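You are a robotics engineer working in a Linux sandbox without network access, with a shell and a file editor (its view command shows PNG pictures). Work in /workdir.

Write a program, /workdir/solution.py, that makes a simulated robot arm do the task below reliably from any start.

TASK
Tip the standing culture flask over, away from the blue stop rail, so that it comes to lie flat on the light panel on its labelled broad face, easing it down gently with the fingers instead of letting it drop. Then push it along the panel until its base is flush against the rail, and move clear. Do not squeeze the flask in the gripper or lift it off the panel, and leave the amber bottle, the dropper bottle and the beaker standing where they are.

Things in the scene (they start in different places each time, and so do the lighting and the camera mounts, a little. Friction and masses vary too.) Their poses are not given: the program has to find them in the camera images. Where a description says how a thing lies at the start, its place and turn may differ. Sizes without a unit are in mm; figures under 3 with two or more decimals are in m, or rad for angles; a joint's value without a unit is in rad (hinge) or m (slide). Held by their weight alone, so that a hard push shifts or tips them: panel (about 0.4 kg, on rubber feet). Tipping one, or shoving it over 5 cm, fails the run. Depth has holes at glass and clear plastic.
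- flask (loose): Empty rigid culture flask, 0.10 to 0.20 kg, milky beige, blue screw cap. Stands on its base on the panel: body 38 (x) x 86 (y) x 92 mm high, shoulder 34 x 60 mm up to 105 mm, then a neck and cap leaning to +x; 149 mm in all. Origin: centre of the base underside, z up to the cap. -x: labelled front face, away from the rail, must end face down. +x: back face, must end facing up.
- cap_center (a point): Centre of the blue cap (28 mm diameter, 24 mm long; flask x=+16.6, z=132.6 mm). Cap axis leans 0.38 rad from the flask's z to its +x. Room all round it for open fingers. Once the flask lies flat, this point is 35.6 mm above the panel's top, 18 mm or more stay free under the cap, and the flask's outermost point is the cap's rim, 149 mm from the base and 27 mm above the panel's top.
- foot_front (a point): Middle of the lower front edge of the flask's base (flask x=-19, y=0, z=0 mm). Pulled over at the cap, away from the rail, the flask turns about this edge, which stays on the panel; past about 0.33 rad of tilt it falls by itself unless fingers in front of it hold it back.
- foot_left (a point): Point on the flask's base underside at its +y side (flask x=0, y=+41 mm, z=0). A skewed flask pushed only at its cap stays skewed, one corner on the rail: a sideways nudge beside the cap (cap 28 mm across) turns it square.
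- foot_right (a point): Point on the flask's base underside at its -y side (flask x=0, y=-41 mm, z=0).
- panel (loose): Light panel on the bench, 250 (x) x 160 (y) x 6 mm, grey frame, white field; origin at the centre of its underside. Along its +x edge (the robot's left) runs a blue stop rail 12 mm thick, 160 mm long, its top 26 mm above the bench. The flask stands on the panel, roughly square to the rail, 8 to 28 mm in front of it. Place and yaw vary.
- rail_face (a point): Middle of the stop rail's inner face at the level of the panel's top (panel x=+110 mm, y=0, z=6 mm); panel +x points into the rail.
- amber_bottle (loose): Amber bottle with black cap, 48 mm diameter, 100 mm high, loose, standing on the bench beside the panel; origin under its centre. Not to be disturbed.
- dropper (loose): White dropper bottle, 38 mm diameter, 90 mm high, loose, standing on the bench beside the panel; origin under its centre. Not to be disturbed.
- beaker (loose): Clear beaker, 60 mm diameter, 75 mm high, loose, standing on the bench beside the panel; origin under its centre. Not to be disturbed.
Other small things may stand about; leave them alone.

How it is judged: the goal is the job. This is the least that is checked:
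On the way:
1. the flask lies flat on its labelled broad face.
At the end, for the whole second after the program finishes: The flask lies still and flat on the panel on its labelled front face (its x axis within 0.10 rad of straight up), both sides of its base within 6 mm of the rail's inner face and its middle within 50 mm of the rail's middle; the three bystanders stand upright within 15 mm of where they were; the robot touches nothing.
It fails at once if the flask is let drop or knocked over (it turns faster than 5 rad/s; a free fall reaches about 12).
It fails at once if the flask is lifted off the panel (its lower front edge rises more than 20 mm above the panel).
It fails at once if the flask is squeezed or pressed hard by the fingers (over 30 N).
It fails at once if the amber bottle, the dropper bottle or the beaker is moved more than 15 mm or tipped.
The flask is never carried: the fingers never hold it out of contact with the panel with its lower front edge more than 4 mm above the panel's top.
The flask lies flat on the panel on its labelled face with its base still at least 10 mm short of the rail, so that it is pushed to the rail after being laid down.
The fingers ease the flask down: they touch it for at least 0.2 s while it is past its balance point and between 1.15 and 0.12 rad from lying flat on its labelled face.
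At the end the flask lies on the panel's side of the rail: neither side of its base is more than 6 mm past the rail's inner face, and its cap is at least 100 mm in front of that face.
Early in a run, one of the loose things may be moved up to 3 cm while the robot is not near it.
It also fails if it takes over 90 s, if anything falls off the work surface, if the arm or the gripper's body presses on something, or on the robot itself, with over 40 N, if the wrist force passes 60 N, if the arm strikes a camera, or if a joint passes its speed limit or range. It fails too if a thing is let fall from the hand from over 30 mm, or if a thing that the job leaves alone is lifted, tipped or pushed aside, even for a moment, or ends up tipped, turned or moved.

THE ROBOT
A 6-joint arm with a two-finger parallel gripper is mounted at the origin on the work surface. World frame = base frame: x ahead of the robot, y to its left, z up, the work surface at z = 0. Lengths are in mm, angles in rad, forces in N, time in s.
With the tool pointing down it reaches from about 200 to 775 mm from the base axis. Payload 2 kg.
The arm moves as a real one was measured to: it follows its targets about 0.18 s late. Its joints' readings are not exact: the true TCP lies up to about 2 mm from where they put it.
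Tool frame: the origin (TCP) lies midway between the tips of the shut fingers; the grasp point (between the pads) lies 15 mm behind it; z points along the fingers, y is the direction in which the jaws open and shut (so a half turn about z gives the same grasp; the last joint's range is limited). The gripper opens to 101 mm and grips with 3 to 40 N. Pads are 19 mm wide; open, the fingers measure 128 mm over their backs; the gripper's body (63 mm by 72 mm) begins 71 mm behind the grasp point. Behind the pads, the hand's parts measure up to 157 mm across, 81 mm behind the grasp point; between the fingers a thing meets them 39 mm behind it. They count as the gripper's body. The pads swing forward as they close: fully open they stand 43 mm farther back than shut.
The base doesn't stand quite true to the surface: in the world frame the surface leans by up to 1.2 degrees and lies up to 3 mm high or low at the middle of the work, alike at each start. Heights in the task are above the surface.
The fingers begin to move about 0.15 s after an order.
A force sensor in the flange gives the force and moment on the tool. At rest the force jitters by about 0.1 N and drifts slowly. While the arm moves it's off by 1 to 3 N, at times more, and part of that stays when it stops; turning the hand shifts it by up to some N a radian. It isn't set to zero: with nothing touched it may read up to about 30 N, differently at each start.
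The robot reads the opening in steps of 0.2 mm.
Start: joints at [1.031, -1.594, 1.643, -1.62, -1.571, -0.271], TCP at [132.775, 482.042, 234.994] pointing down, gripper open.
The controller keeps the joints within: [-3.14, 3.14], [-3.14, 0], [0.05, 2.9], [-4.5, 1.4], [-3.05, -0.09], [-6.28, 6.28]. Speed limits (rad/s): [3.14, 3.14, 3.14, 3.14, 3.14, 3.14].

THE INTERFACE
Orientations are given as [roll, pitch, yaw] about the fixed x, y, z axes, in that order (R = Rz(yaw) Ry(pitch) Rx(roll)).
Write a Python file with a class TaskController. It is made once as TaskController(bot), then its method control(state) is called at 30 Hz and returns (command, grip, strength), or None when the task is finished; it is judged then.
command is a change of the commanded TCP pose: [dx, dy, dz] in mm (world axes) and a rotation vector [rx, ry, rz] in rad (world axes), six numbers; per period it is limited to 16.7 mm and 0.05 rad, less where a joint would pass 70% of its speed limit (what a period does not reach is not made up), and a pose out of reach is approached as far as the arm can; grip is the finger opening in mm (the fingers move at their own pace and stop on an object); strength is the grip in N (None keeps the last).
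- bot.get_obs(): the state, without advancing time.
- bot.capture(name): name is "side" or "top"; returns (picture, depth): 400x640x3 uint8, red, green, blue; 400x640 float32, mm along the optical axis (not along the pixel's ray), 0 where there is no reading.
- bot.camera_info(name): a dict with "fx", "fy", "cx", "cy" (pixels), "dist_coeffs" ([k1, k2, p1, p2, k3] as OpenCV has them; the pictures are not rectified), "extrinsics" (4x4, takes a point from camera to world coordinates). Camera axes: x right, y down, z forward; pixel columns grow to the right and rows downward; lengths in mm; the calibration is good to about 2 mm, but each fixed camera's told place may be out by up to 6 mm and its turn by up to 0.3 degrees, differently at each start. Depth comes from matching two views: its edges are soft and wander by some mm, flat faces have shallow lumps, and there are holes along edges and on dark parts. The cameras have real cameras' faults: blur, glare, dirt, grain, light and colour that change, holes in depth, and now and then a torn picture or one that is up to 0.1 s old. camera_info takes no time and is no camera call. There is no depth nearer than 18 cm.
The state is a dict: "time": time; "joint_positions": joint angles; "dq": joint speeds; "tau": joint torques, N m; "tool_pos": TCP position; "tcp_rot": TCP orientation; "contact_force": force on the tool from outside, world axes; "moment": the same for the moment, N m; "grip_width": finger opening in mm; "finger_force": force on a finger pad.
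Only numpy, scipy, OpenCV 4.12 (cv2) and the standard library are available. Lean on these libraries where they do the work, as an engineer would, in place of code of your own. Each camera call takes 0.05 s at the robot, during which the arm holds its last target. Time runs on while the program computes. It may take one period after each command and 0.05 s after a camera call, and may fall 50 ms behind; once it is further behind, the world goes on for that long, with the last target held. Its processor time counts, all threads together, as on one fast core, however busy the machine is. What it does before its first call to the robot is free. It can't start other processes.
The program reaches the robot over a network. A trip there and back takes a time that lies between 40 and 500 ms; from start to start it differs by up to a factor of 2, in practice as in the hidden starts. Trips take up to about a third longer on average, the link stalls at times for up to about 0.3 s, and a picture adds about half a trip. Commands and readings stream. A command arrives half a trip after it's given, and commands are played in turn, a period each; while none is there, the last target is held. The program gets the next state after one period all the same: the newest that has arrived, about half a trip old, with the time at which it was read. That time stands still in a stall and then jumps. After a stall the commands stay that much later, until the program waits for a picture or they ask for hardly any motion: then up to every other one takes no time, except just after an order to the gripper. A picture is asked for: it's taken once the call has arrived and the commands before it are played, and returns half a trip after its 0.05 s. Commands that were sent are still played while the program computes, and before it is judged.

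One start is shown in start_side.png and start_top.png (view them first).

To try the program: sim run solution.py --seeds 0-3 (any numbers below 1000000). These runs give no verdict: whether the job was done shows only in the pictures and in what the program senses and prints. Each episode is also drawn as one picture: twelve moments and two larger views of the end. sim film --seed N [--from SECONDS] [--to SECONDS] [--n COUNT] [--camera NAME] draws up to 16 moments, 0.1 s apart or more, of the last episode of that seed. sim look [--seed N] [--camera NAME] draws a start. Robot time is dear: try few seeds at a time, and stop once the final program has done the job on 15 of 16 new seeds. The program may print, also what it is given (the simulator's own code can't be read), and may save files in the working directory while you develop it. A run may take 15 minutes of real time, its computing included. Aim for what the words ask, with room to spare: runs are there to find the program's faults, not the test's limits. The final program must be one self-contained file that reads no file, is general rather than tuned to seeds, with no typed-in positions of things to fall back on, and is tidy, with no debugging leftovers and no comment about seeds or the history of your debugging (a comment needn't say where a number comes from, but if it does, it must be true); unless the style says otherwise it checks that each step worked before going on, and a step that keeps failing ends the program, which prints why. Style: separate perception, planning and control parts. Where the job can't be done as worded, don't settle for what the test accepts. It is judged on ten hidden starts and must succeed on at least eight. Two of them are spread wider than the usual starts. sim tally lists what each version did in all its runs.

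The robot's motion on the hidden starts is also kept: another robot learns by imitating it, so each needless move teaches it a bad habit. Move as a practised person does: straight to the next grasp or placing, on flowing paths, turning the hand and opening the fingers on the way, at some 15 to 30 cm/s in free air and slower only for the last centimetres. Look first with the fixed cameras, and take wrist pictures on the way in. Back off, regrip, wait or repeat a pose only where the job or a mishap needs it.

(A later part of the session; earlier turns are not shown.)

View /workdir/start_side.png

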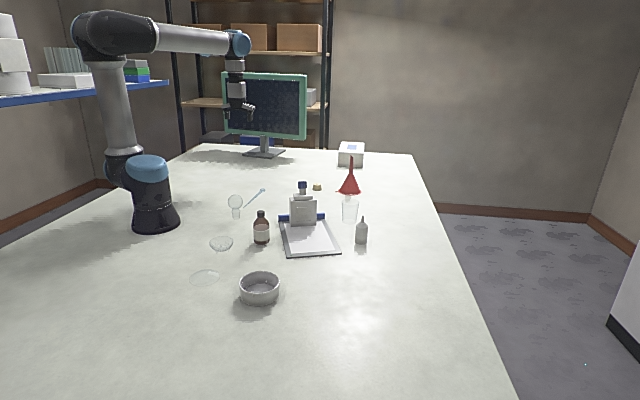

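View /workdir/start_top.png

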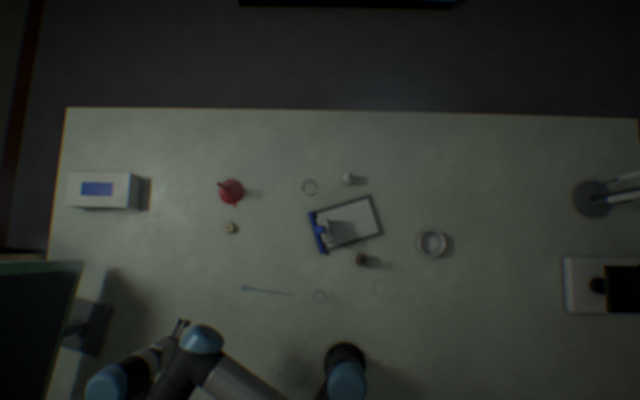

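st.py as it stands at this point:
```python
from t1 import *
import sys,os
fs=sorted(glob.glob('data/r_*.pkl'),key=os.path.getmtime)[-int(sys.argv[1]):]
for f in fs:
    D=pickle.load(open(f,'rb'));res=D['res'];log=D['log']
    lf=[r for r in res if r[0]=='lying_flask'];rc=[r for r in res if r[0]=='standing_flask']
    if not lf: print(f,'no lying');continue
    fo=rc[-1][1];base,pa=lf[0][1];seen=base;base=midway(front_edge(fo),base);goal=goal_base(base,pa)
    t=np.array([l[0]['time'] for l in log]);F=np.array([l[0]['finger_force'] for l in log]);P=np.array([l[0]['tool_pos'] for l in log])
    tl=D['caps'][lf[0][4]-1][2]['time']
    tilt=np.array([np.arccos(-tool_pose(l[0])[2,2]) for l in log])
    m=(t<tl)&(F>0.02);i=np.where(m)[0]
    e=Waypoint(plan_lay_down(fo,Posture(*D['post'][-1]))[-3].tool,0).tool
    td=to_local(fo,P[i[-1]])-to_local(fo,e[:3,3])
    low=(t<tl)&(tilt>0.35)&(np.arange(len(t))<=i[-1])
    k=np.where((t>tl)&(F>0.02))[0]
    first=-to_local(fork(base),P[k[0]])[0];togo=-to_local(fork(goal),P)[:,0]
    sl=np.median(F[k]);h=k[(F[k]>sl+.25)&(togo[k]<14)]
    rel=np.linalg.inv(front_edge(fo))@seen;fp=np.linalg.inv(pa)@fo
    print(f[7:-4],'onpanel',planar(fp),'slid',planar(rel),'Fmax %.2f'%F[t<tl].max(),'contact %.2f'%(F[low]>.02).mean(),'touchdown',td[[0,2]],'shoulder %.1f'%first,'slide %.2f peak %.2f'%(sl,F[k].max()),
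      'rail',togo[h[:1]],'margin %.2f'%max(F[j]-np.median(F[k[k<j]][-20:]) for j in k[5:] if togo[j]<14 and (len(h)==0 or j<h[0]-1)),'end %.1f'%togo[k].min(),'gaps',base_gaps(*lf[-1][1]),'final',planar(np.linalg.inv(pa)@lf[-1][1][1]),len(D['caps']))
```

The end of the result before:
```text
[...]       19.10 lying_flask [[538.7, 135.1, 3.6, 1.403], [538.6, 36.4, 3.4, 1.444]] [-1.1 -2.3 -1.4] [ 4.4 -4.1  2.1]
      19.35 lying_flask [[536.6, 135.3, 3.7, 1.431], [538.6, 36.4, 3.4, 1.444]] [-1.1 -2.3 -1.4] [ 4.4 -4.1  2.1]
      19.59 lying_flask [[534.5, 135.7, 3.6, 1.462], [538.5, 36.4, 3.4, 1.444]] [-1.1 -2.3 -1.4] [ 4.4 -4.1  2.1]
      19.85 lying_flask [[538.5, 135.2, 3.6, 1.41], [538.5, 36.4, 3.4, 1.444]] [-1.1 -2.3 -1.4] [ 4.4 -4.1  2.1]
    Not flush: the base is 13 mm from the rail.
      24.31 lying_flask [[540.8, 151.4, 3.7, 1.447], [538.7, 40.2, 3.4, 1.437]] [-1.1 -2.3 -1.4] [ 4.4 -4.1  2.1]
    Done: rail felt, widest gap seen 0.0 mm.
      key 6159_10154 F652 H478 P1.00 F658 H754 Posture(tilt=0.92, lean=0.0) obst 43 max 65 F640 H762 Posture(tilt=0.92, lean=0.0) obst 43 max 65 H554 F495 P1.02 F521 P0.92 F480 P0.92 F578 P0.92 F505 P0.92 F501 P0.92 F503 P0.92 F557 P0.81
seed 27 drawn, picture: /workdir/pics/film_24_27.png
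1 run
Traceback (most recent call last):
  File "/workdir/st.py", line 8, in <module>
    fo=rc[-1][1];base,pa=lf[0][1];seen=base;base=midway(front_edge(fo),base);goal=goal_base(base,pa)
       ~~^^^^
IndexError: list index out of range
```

```bash
cd /workdir; sed -i "s/    if not lf: print/    if not lf or not rc: print/; s/Posture(\*D\['post'\]\[-1\])/Posture(*D.get('post',[()])[-1])/" st.py; python3 st.py 12 | grep -o 'slide.*end [-0-9.]*'; awk 'length>100{print FILENAME": "FNR}' solution.py; cat solution.py
```

View /workdir/pics/film_20_18.png

```text
slide 0.52 peak 1.20 rail [-0.31] margin 0.03 end -2.2
slide 0.21 peak 1.14 rail [0.83] margin 0.04 end -1.1
slide 0.17 peak 1.26 rail [-2.45] margin 0.01 end -4.1
slide 0.22 peak 1.04 rail [-0.1] margin 0.01 end -1.6
slide 0.24 peak 1.08 rail [-2.18] margin 0.03 end -4.0
slide 0.15 peak 0.80 rail [2.21] margin 0.00 end 0.3
slide 0.25 peak 1.13 rail [0.66] margin 0.02 end -1.4
slide 0.24 peak 1.19 rail [-1.24] margin 0.03 end -3.6
slide 0.20 peak 1.04 rail [-1.81] margin 0.01 end -3.4
slide 0.18 peak 1.07 rail [-0.01] margin 0.02 end -2.0
slide 0.27 peak 1.12 rail [-0.63] margin 0.01 end -2.1
slide 0.32 peak 1.34 rail [-0.76] margin 0.13 end -2.4
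solution.py: 674
"""Lay a standing culture flask down on the light panel and push it to the stop rail.

The cap is caged loosely between the open fingers: the rear finger pulls the flask past
its balance point and the front finger lets it down. The open fingers then straddle the
neck and push on both shoulders, which holds the flask square until it meets the rail.

Lengths are in mm, angles in rad, forces in N, times in s. A pose is a 4x4 matrix.
"""
from dataclasses import dataclass

import cv2
import numpy as np
from scipy import ndimage
from scipy.interpolate import interp1d
from scipy.optimize import least_squares, minimize
from scipy.spatial import KDTree
from scipy.spatial.transform import Rotation

PERIOD = 1 / 30
FLAT = np.pi / 2
WORKSPACE = ((50, -480, -40), (900, 580, 560))

# Flask, in its own frame.
FLASK_HALF_DEPTH = 19.0
FLASK_HALF_WIDTH = 43.0
BODY_HEIGHT = 92.0
SHOULDER_HEIGHT = 105.0
CAP_CENTRE = np.array([16.6, 0.0, 132.6])
CAP_LEAN = 0.38
CAP_RADIUS = 14.0
CAP_HALF_LENGTH = 12.0

# Panel, in a frame at the centre of its top.
PANEL_THICKNESS = 6.0
PANEL_HALF_LENGTH = 125.0
PANEL_HALF_WIDTH = 80.0
FRAME_WIDTH = 14.0
RAIL_FACE = 110.0
RAIL_THICKNESS = 12.0
RAIL_HEIGHT = 20.0

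# Gripper.
PAD_HALF_WIDTH = 9.5
LINK_LENGTH = 55.0
LINK_SINE_SHUT = 0.059

# Arm.
SHOULDER_JOINT = np.array([0.0, 0.0, 162.5])
UPPER_ARM = 425.0
FOREARM = 392.2
WRIST_SIDE_OFFSET = 133.3
WRIST_LINK = 99.7
WRIST_TO_TIPS = 333.0
ARM_RADIUS = 50.0
EASY_REACH = 775.0        # from the shoulder to the first wrist joint, elbow still well bent


class StepFailed(Exception):
    """A step of the job could not be done; the message says why."""


# ======================================================================================
# Geometry
# ======================================================================================

def make_pose(position=(0, 0, 0), pitch=0.0, yaw=0.0):
    """Turned by pitch about y, then by yaw about z."""
    cp, sp, cy, sy = np.cos(pitch), np.sin(pitch), np.cos(yaw), np.sin(yaw)
    return np.array([[cy * cp, -sy, cy * sp, position[0]],
                     [sy * cp, cy, sy * sp, position[1]],
                     [-sp, 0.0, cp, position[2]],
                     [0.0, 0.0, 0.0, 1.0]])


def shifted(pose, shift):
    return make_pose(shift) @ pose


def transform(pose, points):
    return np.asarray(points, float) @ pose[:3, :3].T + pose[:3, 3]


def to_local(pose, points):
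    return (np.asarray(points, float) - pose[:3, 3]) @ pose[:3, :3]


def heading(pose):
    return np.arctan2(pose[1, 0], pose[0, 0])


def planar(pose):
    return np.array([pose[0, 3], pose[1, 3], heading(pose)])


def midway(first, second):
    """The pose halfway between two poses that differ little."""
    pose = (first + second) / 2
    pose[:3, :3] = Rotation.from_matrix([first[:3, :3], second[:3, :3]]).mean().as_matrix()
    return pose


def agree(first, second, distance, angle):
    x, y, yaw = planar(np.linalg.inv(first) @ second)
    return np.hypot(x, y) < distance and abs(yaw) < angle


def tool_pose(state):
    pose = make_pose(state["tool_pos"])
    pose[:3, :3] = Rotation.from_euler("xyz", state["tcp_rot"]).as_matrix()
    return pose


def unit(vectors):
    return vectors / np.linalg.norm(vectors, axis=-1, keepdims=True)


def line_samples(start, end, spacing=3.0):
    """Points along a segment, each followed by the segment's direction."""
    start, end = np.array(start, float), np.array(end, float)
    count = max(2, int(np.linalg.norm(end - start) / spacing))
    points = start + np.outer((np.arange(count) + 0.5) / count, end - start)
    return np.hstack([points, np.tile(unit(end - start), (count, 1))])


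class Box:
    def __init__(self, half_x, half_y, z_low, z_high):
        self.half = np.array([half_x, half_y, (z_high - z_low) / 2])
        self.pose = make_pose([0, 0, (z_low + z_high) / 2])

    def excess(self, points):
        return np.abs(points) - self.half

    def edges(self, eye):
        samples = []
        for along in np.eye(3):
            for a, b in ((1, 1), (1, -1), (-1, 1), (-1, -1)):
                middle = a * np.roll(along, 1) + b * np.roll(along, 2)
                samples.append(line_samples((middle - along) * self.half,
                                            (middle + along) * self.half))
        return np.vstack(samples)


class Cylinder:
    def __init__(self, radius, half_length, centre, lean=0.0):
        self.half = np.array([radius, half_length])
        self.pose = make_pose(centre, pitch=lean)

    def excess(self, points):
        radial = np.hypot(points[:, 0], points[:, 1])
        return np.column_stack([radial, np.abs(points[:, 2])]) - self.half

    def edges(self, eye):
        radius, half_length = self.half
        angle = np.linspace(0, 2 * np.pi, int(2 * radius), endpoint=False)
        cos, sin, zero = np.cos(angle), np.sin(angle), np.zeros_like(angle)
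        x, y = radius * unit(np.array([-eye[1], eye[0]]))
        samples = []
        for sign in (1, -1):
            samples.append(np.column_stack([radius * cos, radius * sin, zero + sign * half_length,
                                            -sin, cos, zero]))
            samples.append(line_samples([sign * x, sign * y, -half_length],
                                        [sign * x, sign * y, half_length]))
        return np.vstack(samples)


class Solid:
    """A union of boxes and cylinders."""

    def __init__(self, *parts):
        self.parts = parts

    def distance(self, points):
        """Signed distance to the surface of points given in the solid's frame."""
        distances = []
        for part in self.parts:
            excess = part.excess(to_local(part.pose, points))
            distances.append(np.linalg.norm(np.maximum(excess, 0), axis=1)
                             + np.minimum(excess.max(axis=1), 0))
        return np.min(distances, axis=0)

    def visible_edges(self, eye):
        """Points and directions of the edges seen from eye, all in the solid's frame."""
        points, directions = [], []
        for part in self.parts:
            samples = part.edges(to_local(part.pose, eye))
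            points.append(transform(part.pose, samples[:, :3]))
            directions.append(samples[:, 3:] @ part.pose[:3, :3].T)
        points, directions = np.vstack(points), np.vstack(directions)
        steps = np.array([0, 2, 4, 7, 11, 16, 24, 36])[:, None, None]
        sight = points + steps * unit(eye - points)
        seen = self.distance(sight.reshape(-1, 3)).reshape(len(steps), -1).min(axis=0) > -0.4
        return points[seen], directions[seen]


CAP_AXIS = np.array([np.sin(CAP_LEAN), 0.0, np.cos(CAP_LEAN)])
FLASK = Solid(Box(FLASK_HALF_DEPTH, FLASK_HALF_WIDTH, 0, BODY_HEIGHT),
              Box(17, 30, BODY_HEIGHT, SHOULDER_HEIGHT),
              Cylinder(11, 12, CAP_CENTRE - 24 * CAP_AXIS, CAP_LEAN),
              Cylinder(CAP_RADIUS, CAP_HALF_LENGTH, CAP_CENTRE, CAP_LEAN))
# The rigid parts of the hand in the tool frame: wrist end, coupling, neck, body, nose.
HAND = Solid(Cylinder(37.5, 20, [0, 0, -260]), Cylinder(31.5, 10, [0, 0, -230]),
             Box(16.5, 26, -220, -193), Box(17, 36.5, -193, -136), Box(14.3, 34.5, -136, -115))


def front_edge(footing):
    """Level frame on the flask's lower front edge, x towards the rail.

    Once the flask lies flat, its base stands upright on this edge."""
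    return footing @ make_pose([-FLASK_HALF_DEPTH, 0, 0])


def tipped(footing, tilt):
    """Pose of the flask that stood at footing and has turned about its front edge."""
    return front_edge(footing) @ make_pose(pitch=-tilt) @ make_pose([FLASK_HALF_DEPTH, 0, 0])


# ======================================================================================
# Perception
# ======================================================================================

class Camera:
    """A fixed camera, with its mount as told."""

    def __init__(self, bot, name):
        self.bot, self.name = bot, name
        info = bot.camera_info(name)
        self.matrix = np.array([[info["fx"], 0, info["cx"]],
                                [0, info["fy"], info["cy"]], [0, 0, 1]])
        self.distortion = np.asarray(info["dist_coeffs"], float)
        self.pose = np.asarray(info["extrinsics"], float)
        self.eye = self.pose[:3, 3]
        # Rays vary smoothly, so they are undistorted on a coarse grid and interpolated.
        grid = np.dstack(np.meshgrid(np.arange(-4.5, 648, 8), np.arange(-4.5, 408, 8)))
        coarse = cv2.undistortPoints(grid.reshape(-1, 1, 2), self.matrix, self.distortion)
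        coarse = np.dstack([coarse.reshape(grid.shape), np.ones(grid.shape[:2])])
        coarse = (coarse @ self.pose[:3, :3].T).astype(np.float32)
        self.rays = cv2.resize(coarse, None, fx=8, fy=8)[8:-8, 8:-8]

    def project(self, points):
        local = to_local(self.pose, points).reshape(-1, 3)
        pixels, _ = cv2.projectPoints(local, np.zeros(3), np.zeros(3), self.matrix,
                                      self.distortion)
        return pixels.reshape(-1, 2)

    def look(self):
        return View(self, *self.bot.capture(self.name))


class View:
    """One picture and its depth points over the part of the bench that the arm reaches."""

    def __init__(self, camera, picture, depth):
        self.camera = camera
        self.picture = picture.astype(np.float32)
        points = cv2.add(camera.rays * depth[..., None], (*camera.eye, 0))
        inside = (cv2.inRange(points, *WORKSPACE) > 0) & (depth > 0)
        self.points = points[inside]
        # Specks in a hole are filled, and the thin holes along edges dropped.
        holes = cv2.medianBlur((depth == 0).astype(np.uint8), 3)
        self.holes = cv2.morphologyEx(holes, cv2.MORPH_OPEN, np.ones((5, 5), np.uint8))

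    def near(self, centre, radius):
        return self.points[np.linalg.norm(self.points[:, :2] - centre[:2], axis=1) < radius]


def sample(image, pixels):
    """Bilinear values of an image at an (n, m, 2) array of pixel positions."""
    return cv2.remap(image, pixels.astype(np.float32), None, cv2.INTER_LINEAR,
                     borderMode=cv2.BORDER_REPLICATE)


class Bench:
    """The bench's plane as one camera sees it."""

    def __init__(self, view):
        points = view.near(np.array([500.0, 0.0]), 380)
        points = points[points[:, 2] < 30][::7].astype(float)
        if len(points) < 500:
            raise StepFailed(f"the {view.camera.name} camera shows no bench")
        design = np.column_stack([points[:, :2], np.ones(len(points))])
        keep = np.ones(len(points), bool)
        for _ in range(6):
            self.plane = np.linalg.lstsq(design[keep], points[keep, 2])[0]
            error = points[:, 2] - design @ self.plane
            keep = np.abs(error) < 2.2 * error[keep].std()
        normal = unit(np.array([-self.plane[0], -self.plane[1], 1.0]))
        self.lean = Rotation.align_vectors([normal], [[0, 0, 1]])[0].as_matrix()

    def over_panel(self, points):
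        """The points with their height over the panel's top as z."""
        height = points[:, 2] - points[:, :2] @ self.plane[:2] - self.plane[2] - PANEL_THICKNESS
        return np.column_stack([points[:, :2], height])

    def on_panel(self, x, y, yaw):
        """A frame at the level of the panel's top."""
        pose = make_pose([x, y, self.plane @ [x, y, 1] + PANEL_THICKNESS], yaw=yaw)
        pose[:3, :3] = self.lean @ pose[:3, :3]
        return pose


def fit_solid(solid, points, pose_of, start):
    """Fit the parameters of pose_of so that the solid's surface runs through the points.

    Returns the parameters and the points that lie on the surface."""
    params = np.array(start, float)

    def distances(params, points):
        return solid.distance(to_local(pose_of(params), points))

    for margin in (20.0, 8.0):
        close = points[distances(params, points) < margin]
        if len(close) < 30:
            return params, close[:0]
        params = least_squares(distances, params, args=(close,), loss="cauchy", f_scale=margin / 4,
                               x_scale="jac", ftol=1e-3, max_nfev=15).x
    return params, close[np.abs(distances(params, close)) < 5]


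def edge_shift(solid, pose, view, reach=7.0):
    """The shift across the line of sight that lays the solid's edges on the picture's."""
    camera = view.camera
    points, directions = solid.visible_edges(to_local(pose, camera.eye))
    pixels = camera.project(transform(pose, points))
    along = unit(camera.project(transform(pose, points + directions)) - pixels)
    half_normal = 0.5 * along[:, ::-1] * [1, -1]
    centre = transform(pose, points.mean(axis=0))
    sight = unit(centre - camera.eye)
    right = unit(np.cross(camera.pose[:3, 1], sight))
    steps = np.arange(-reach, reach + 0.1, 0.5)
    shifts = np.dstack(np.meshgrid(steps, steps)).reshape(-1, 2) @ [right, np.cross(sight, right)]
    moved = pixels + (camera.project(centre + shifts) - camera.project(centre))[:, None]
    contrast = np.linalg.norm(sample(view.picture, moved + half_normal)
                              - sample(view.picture, moved - half_normal), axis=2)
    score = np.sqrt(contrast + 10).mean(axis=1).reshape(len(steps), -1)
    return shifts[np.argmax(ndimage.gaussian_filter(score, 1.5, mode="nearest"))]


def search_flask(points):
    """Rough (x, y, yaw) of the standing flask: the cap-high blob with its body beneath.

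    The points' z is their height over the panel's top."""
    cell = 8.0
    points = points[(points[:, 2] > 28) & (points[:, 2] < 165)]
    tops = points[points[:, 2] > SHOULDER_HEIGHT + 8, :2]
    if len(tops) == 0:
        raise StepFailed("nothing as tall as the flask is in view")
    cells = ((tops - tops.min(axis=0)) / cell).astype(int)
    counts = np.zeros(cells.max(axis=0) + 1)
    np.add.at(counts, tuple(cells.T), 1)
    labels, blobs = ndimage.label(counts >= 2, np.ones((3, 3)))
    best, best_score = None, 0.0
    for blob in range(1, blobs + 1):
        members = tops[labels[tuple(cells.T)] == blob]
        if len(members) < 6:
            continue
        neck = np.median(members, axis=0)
        around = points[np.linalg.norm(points[:, :2] - neck, axis=1) < 65][::2]
        # The rail, and so the flask's back, is towards the robot's left.
        for yaw in np.pi / 2 + np.arange(-1.0, 1.01, 0.2):
< truncated lines 373-551 >
...pening: float
    speed: float = NEAR_SPEED    # on the way here


def waypoint(tips, opening, speed=NEAR_SPEED):
    """The waypoint that puts the fingertips' midpoint at the pose tips."""
    sine = LINK_SINE_SHUT + opening / (2 * LINK_LENGTH)
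    swing = LINK_LENGTH * (np.sqrt(1 - LINK_SINE_SHUT ** 2) - np.sqrt(1 - sine ** 2))
    return Waypoint(tips @ make_pose([0, 0, swing]), opening, speed)


def trajectory(start, waypoints, blend):
    """One waypoint per period along the legs, with corners rounded over the time blend.

    Turns are split into a swing of the hand's axis and a twist about it, so that the hand
    does not sweep sideways while it does both."""
    knots = [start, *waypoints]
    poses = np.array([knot.tool for knot in knots])
    origin = Rotation.from_matrix(start.tool[:3, :3])
    swings = Rotation.concatenate([Rotation.align_vectors([axis], [start.tool[:3, 2]])[0]
                                   for axis in poses[:, :3, 2]])
    twists = ((swings * origin).inv() * Rotation.from_matrix(poses[:, :3, :3])).as_rotvec()
    values = np.column_stack([poses[:, :3, 3], swings.as_rotvec(), twists,
                              [knot.opening for knot in knots]])
    legs = np.diff(values, axis=0)
    durations = np.maximum(np.linalg.norm(legs[:, :3], axis=1) / [w.speed for w in waypoints],
                           np.linalg.norm(legs[:, 3:9], axis=1) / TURN_RATE)
    times = np.r_[0, np.cumsum(durations + 1e-6)]
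    pad = round(blend / PERIOD / 2)
    window = np.hanning(2 * pad + 3)[1:-1]
    clock = np.arange(-pad, times[-1] / PERIOD + pad + 1) * PERIOD
    samples = interp1d(times, values, axis=0)(np.clip(clock, 0, times[-1]))
    samples = ndimage.convolve1d(samples, window / window.sum(), axis=0, mode="nearest")[1:]
    tools = np.tile(np.eye(4), (len(samples), 1, 1))
    tools[:, :3, 3] = samples[:, :3]
    tools[:, :3, :3] = (Rotation.from_rotvec(samples[:, 3:6]) * origin
                        * Rotation.from_rotvec(samples[:, 6:9])).as_matrix()
    return [Waypoint(tool, opening) for tool, opening in zip(tools, samples[:, 9])]


def arm_line(tool):
    """Corners of the arm's centre line, from the gripper's body back to the elbow.

    None if the arm would be stretched beyond easy reach."""
    wrist = transform(tool, [0, 0, -WRIST_TO_TIPS])
    azimuth = np.arctan2(wrist[1], wrist[0]) - np.arcsin(WRIST_SIDE_OFFSET / np.hypot(*wrist[:2]))
    elbow_axis = np.array([-np.sin(azimuth), np.cos(azimuth), 0])
    knuckle = wrist + WRIST_LINK * unit(np.cross(elbow_axis, tool[:3, 2]))
    forearm_end = knuckle - WRIST_SIDE_OFFSET * elbow_axis
    span = forearm_end - SHOULDER_JOINT
    stretch = np.linalg.norm(span)
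    if stretch > EASY_REACH:
        return None
    along = (UPPER_ARM ** 2 - FOREARM ** 2 + stretch ** 2) / (2 * stretch)
    elbow = (SHOULDER_JOINT + along * unit(span)
             + np.sqrt(UPPER_ARM ** 2 - along ** 2) * np.cross(unit(span), elbow_axis))
    return np.array([transform(tool, [0, 0, -100]), wrist, knuckle, forearm_end, elbow])


@dataclass(frozen=True)
class Posture:
    """How the hand stands once the flask lies flat.

    It tilts with the flask, though less far, and may lean about the jaws' axis, which keeps
    the pads in their planes."""
    tilt: float = HAND_TILTS[0]
    lean: float = 0.0

    @property
    def rim(self):
        """How far behind the cap's centre the rim then rests on the front pad."""
        skew = FLAT - CAP_LEAN - self.tilt
        return CAP_HALF_LENGTH * np.cos(skew) - CAP_RADIUS * np.sin(skew)


def at_cap(footing, depth, share=0.0, posture=Posture(), rearward=0.0):
    """Fingertips reaching depth past the cap's centre, a share of the way from upright to flat.

    The jaws open in the plane of tipping."""
    centre = transform(tipped(np.eye(4), share * FLAT), CAP_CENTRE)
    return (footing @ make_pose(centre, pitch=-share * posture.tilt) @ JAWS_ALONG
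            @ make_pose([0, -rearward, -posture.rim], pitch=share * posture.lean)
            @ make_pose([0, 0, posture.rim + depth]))


def choose_posture(footing, obstacles):
    """The plainest posture that is within easy reach and keeps the arm clear of the obstacles."""
    postures = [Posture(tilt, lean) for tilt in HAND_TILTS for lean in HAND_LEANS]
    postures.sort(key=lambda posture: abs(posture.lean) + 2 * (HAND_TILTS[0] - posture.tilt))
    tree = KDTree(obstacles)
    best, best_clearance = None, 0.0
    for posture in postures:
        lines = [arm_line(at_cap(footing, -TURN_CLEARANCE, share, posture))
                 for share in (0.6, 0.8, 1.0)]
        if any(line is None for line in lines):
            continue
        points = np.vstack([np.linspace(line[:-1], line[1:], 12).reshape(-1, 3) for line in lines])
        clearance = tree.query(points)[0].min() - ARM_RADIUS
        if clearance > ARM_CLEARANCE:
            return posture
        if clearance > best_clearance:
            best, best_clearance = posture, clearance
    if best is None:
        raise StepFailed("the arm has no reach or room to lay the flask down")
    return best


def plan_hover(footing):
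    return [waypoint(at_cap(footing, -HOVER_CLEARANCE), ENTRY_OPENING, TRANSIT_SPEED)]


def plan_lay_down(footing, posture):
    """Down around the cap, along its arc about the flask's front edge, and out from under it."""
    path = [waypoint(at_cap(footing, -26), ENTRY_OPENING),
            waypoint(at_cap(footing, CAGE_DEPTH), CAGE_OPENING[1][0])]
    for share in np.linspace(0, 1, 41)[1:]:
        tilt = share * FLAT
        opening = np.interp(tilt, *CAGE_OPENING)
        depth = np.interp(share, [0, 1], [CAGE_DEPTH, RIM_OVERLAP - posture.rim])
        # Past the balance point the cap rests on the front pad, not midway between the pads.
        skew = tilt - CAP_LEAN - share * posture.tilt
        half_cap = CAP_RADIUS * np.cos(skew) + CAP_HALF_LENGTH * abs(np.sin(skew))
        rearward = (opening / 2 - half_cap) * np.interp(tilt, [0.3, 0.7], [0, 1])
        tips = at_cap(footing, depth, share, posture, rearward)
        path.append(waypoint(tips, opening, CAP_CENTRE[2] * np.interp(tilt, *TIPPING_RATE)))
    # The front finger leaves level with the panel, so its slope sets down a cap still on it.
    tips = shifted(tips @ make_pose([0, -(ENTRY_OPENING - opening) / 2, 0]),
                   -RIM_OVERLAP / np.sin(posture.tilt) * footing[:3, 0])
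    path.append(waypoint(tips, ENTRY_OPENING, 45.0))
    path.append(waypoint(at_cap(footing, -TURN_CLEARANCE, 1.0, posture), ENTRY_OPENING))
    return path


def plan_second_try(footing):
    """From the end of the arc back over a flask that still stands, rising well in front of it."""
    hover, = plan_hover(footing)
    return [Waypoint(shifted(hover.tool, -110 * footing[:3, 0]), ENTRY_OPENING, TRANSIT_SPEED), hover]


def fork(base, back=0.0, height=PUSH_HEIGHT):
    """Fingertips astride the neck, back behind the shoulders of the flask lying at base."""
    return base @ make_pose([-SHOULDER_HEIGHT - PAD_HALF_WIDTH - back, 0, height]) @ JAWS_ACROSS


def base_gaps(base, panel):
    """Distances from both sides of the lying flask's base to the rail's inner face."""
    corners = transform(base, [[0, FLASK_HALF_WIDTH, 0], [0, -FLASK_HALF_WIDTH, 0]])
    return RAIL_FACE - to_local(panel, corners)[:, 0]


def goal_base(base, panel):
    """The base's frame once it is flush with the rail, straight ahead of the flask's body."""
    body = to_local(panel, transform(base, [-BODY_HEIGHT / 2, 0, 0]))
    return panel @ make_pose([RAIL_FACE, np.clip(body[1], -OFF_CENTRE, OFF_CENTRE), 0])


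def plan_push(base, goal):
    """Turn the hand over the cap, straddle the neck, square the flask and feel for the rail."""
    cap_back = CAP_CENTRE[2] - SHOULDER_HEIGHT - PAD_HALF_WIDTH
    cap_height = CAP_CENTRE[0] + FLASK_HALF_DEPTH
    path = [waypoint(fork(base, cap_back, cap_height + TURN_CLEARANCE), ENTRY_OPENING,
                     TRANSIT_SPEED),
            waypoint(fork(base, 14), ENTRY_OPENING - 8),
            waypoint(fork(base, 2), FORK_OPENING, 45.0)]
    if to_local(base, goal[:3, 3])[0] > 2 * CREEP_MARGIN:
        path.append(waypoint(fork(goal, 2 * CREEP_MARGIN), FORK_OPENING, PUSH_SPEED))
        path.append(waypoint(fork(goal, CREEP_MARGIN), FORK_OPENING, PUSH_SPEED / 2))
    return path + [waypoint(fork(goal, -CREEP_MARGIN), FORK_OPENING, CREEP_SPEED)]


def plan_retreat(goal):
    """Off the shoulders, up past the cap and out of the top camera's way."""
    return [waypoint(fork(goal, 14, PUSH_HEIGHT + 5), ENTRY_OPENING - 8),
            waypoint(fork(goal, 28, 70), ENTRY_OPENING, 180.0),
            waypoint(fork(goal, 115, 115), ENTRY_OPENING, TRANSIT_SPEED)]


# ======================================================================================
# Control
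# ======================================================================================

GRIP_STRENGTH = 5.0
TOUCH = 0.03
HARD_PRESS = 20.0
RAIL_FORCE_RISE = 0.25    # on a pad, over what it takes to slide the flask
PAST_BALANCE = 0.35       # hand tilt beyond which the flask needs holding back
LEAST_CARRY = 0.3
FLUSH_GAP = 4.0
LOOKS = 6
TRIES = 3


def retry(look, *args, **options):
    """Look again if a picture is of no use; give up if that keeps happening."""
    for _ in range(LOOKS - 1):
        try:
            return look(*args, **options)
        except StepFailed as failure:
            print(f"Looking again: {failure}.")
    return look(*args, **options)


class TaskController:
    """Runs the job as a generator that yields one command per period."""

    def __init__(self, bot):
        self.eyes = Perception(bot)
        self.state = bot.get_obs()
        self.target = Waypoint(tool_pose(self.state), self.state["grip_width"])
        self.job = self.run()

    def control(self, state):
        self.state = state
        try:
            return next(self.job, None)
        except StepFailed as failure:
            print(f"Stopped: {failure}.")
            return None

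    def run(self):
        footing, panel, obstacles = retry(self.eyes.survey)
        yield from self.move(plan_hover(footing), blend=0.7)
        base, panel = yield from self.lay_down(footing, panel, obstacles)
        yield from self.push_to_rail(base, panel)

    def lay_down(self, footing, panel, obstacles):
        """Tip the flask over; returns the frame at its base and the panel's pose."""
        for _ in range(TRIES):
            yield from self.settle()
            footing = self.confirm_standing(footing)
            path = plan_lay_down(footing, choose_posture(footing, obstacles))
            carried = yield from self.ease_down(path)
            if carried > LEAST_CARRY:
                break
            print("Trying again: the fingers did not feel the cap on the way down.")
            yield from self.move(plan_second_try(footing), blend=0.5)
        else:
            raise StepFailed("the fingers keep missing the cap")
        yield from self.settle(tolerance=3.0)
        expected = front_edge(footing)
        base, panel = retry(self.eyes.lying_flask, expected, panel, hand_in_view=True)
        # Unless the flask has slid, its footing says as much about its place as the picture.
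        if agree(expected, base, 14, 0.2):
            base = midway(expected, base)
        print(f"Laid down: carried on the pad for {carried:.1f} s, "
              f"base {base_gaps(base, panel).min():.0f} mm from the rail.")
        return base, panel

    def ease_down(self, waypoints):
        """Follow the arc; returns how long a pad bore the flask past its balance point."""
        carried = 0.0
        for point in trajectory(self.target, waypoints, blend=0.3):
            hand_tilt = np.arccos(np.clip(-tool_pose(self.state)[2, 2], -1, 1))
            if hand_tilt > PAST_BALANCE and self.state["finger_force"] > TOUCH:
                carried += PERIOD
            yield self.step(point)
        return carried

    def confirm_standing(self, footing):
        """Look until two looks in a row agree, as the flask may have been moved."""
        for _ in range(LOOKS):
            previous, footing = footing, retry(self.eyes.standing_flask, footing)
            if agree(previous, footing, 6, 0.08):
                # The place is truest from the look with the hand near; the yaw is averaged.
                footing[:3, :3] = midway(previous, footing)[:3, :3]
                return footing
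        raise StepFailed("the flask is seen in a different place at each look")

    def push_to_rail(self, base, panel):
        for _ in range(TRIES):
            goal = goal_base(base, panel)
            felt = yield from self.push_until_stopped(plan_push(base, goal), goal)
            yield from self.move(plan_retreat(goal), blend=0.25)
            yield from self.settle(tolerance=10.0)
            # One picture can overstate the gap, so only several call for another push.
            for _ in range(LOOKS):
                base, panel = retry(self.eyes.lying_flask, goal, panel, hand_in_view=False)
                gap = base_gaps(base, panel).max()
                if gap < FLUSH_GAP:
                    print(f"Done: rail {'felt' if felt else 'not felt'}, "
                          f"widest gap seen {max(gap, 0):.1f} mm.")
                    return
            print(f"Not flush: the base is {gap:.0f} mm from the rail.")
        raise StepFailed("the flask's base does not come flush against the rail")

    def push_until_stopped(self, waypoints, goal):
        """Follow the push; stops with True if near the rail the pads feel more than sliding."""
        sliding = []
        for point in trajectory(self.target, waypoints, blend=0.4):
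            force = self.state["finger_force"]
            to_go = -to_local(fork(goal), self.state["tool_pos"])[0]
            if to_go < CREEP_MARGIN + 2 and len(sliding) > 4:
                if force > np.median(sliding[-20:]) + RAIL_FORCE_RISE:
                    return True
            if force > TOUCH:
                sliding.append(force)
            yield self.step(point)
        return False

    def move(self, waypoints, blend):
        for point in trajectory(self.target, waypoints, blend):
            yield self.step(point)

    def settle(self, tolerance=1.5):
        for _ in range(round(3 / PERIOD)):
            if np.linalg.norm(self.state["tool_pos"] - self.target.tool[:3, 3]) < tolerance:
                return
            yield self.step(self.target)
        raise StepFailed("the arm does not reach its target")

    def step(self, point):
        """The command that takes the target to point."""
        if self.state["finger_force"] > HARD_PRESS:
            raise StepFailed("a finger presses hard on something")
        move = point.tool[:3, 3] - self.target.tool[:3, 3]
        turn = Rotation.from_matrix(point.tool[:3, :3] @ self.target.tool[:3, :3].T).as_rotvec()
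        self.target = point
        return np.r_[move, turn], float(point.opening), GRIP_STRENGTH
```

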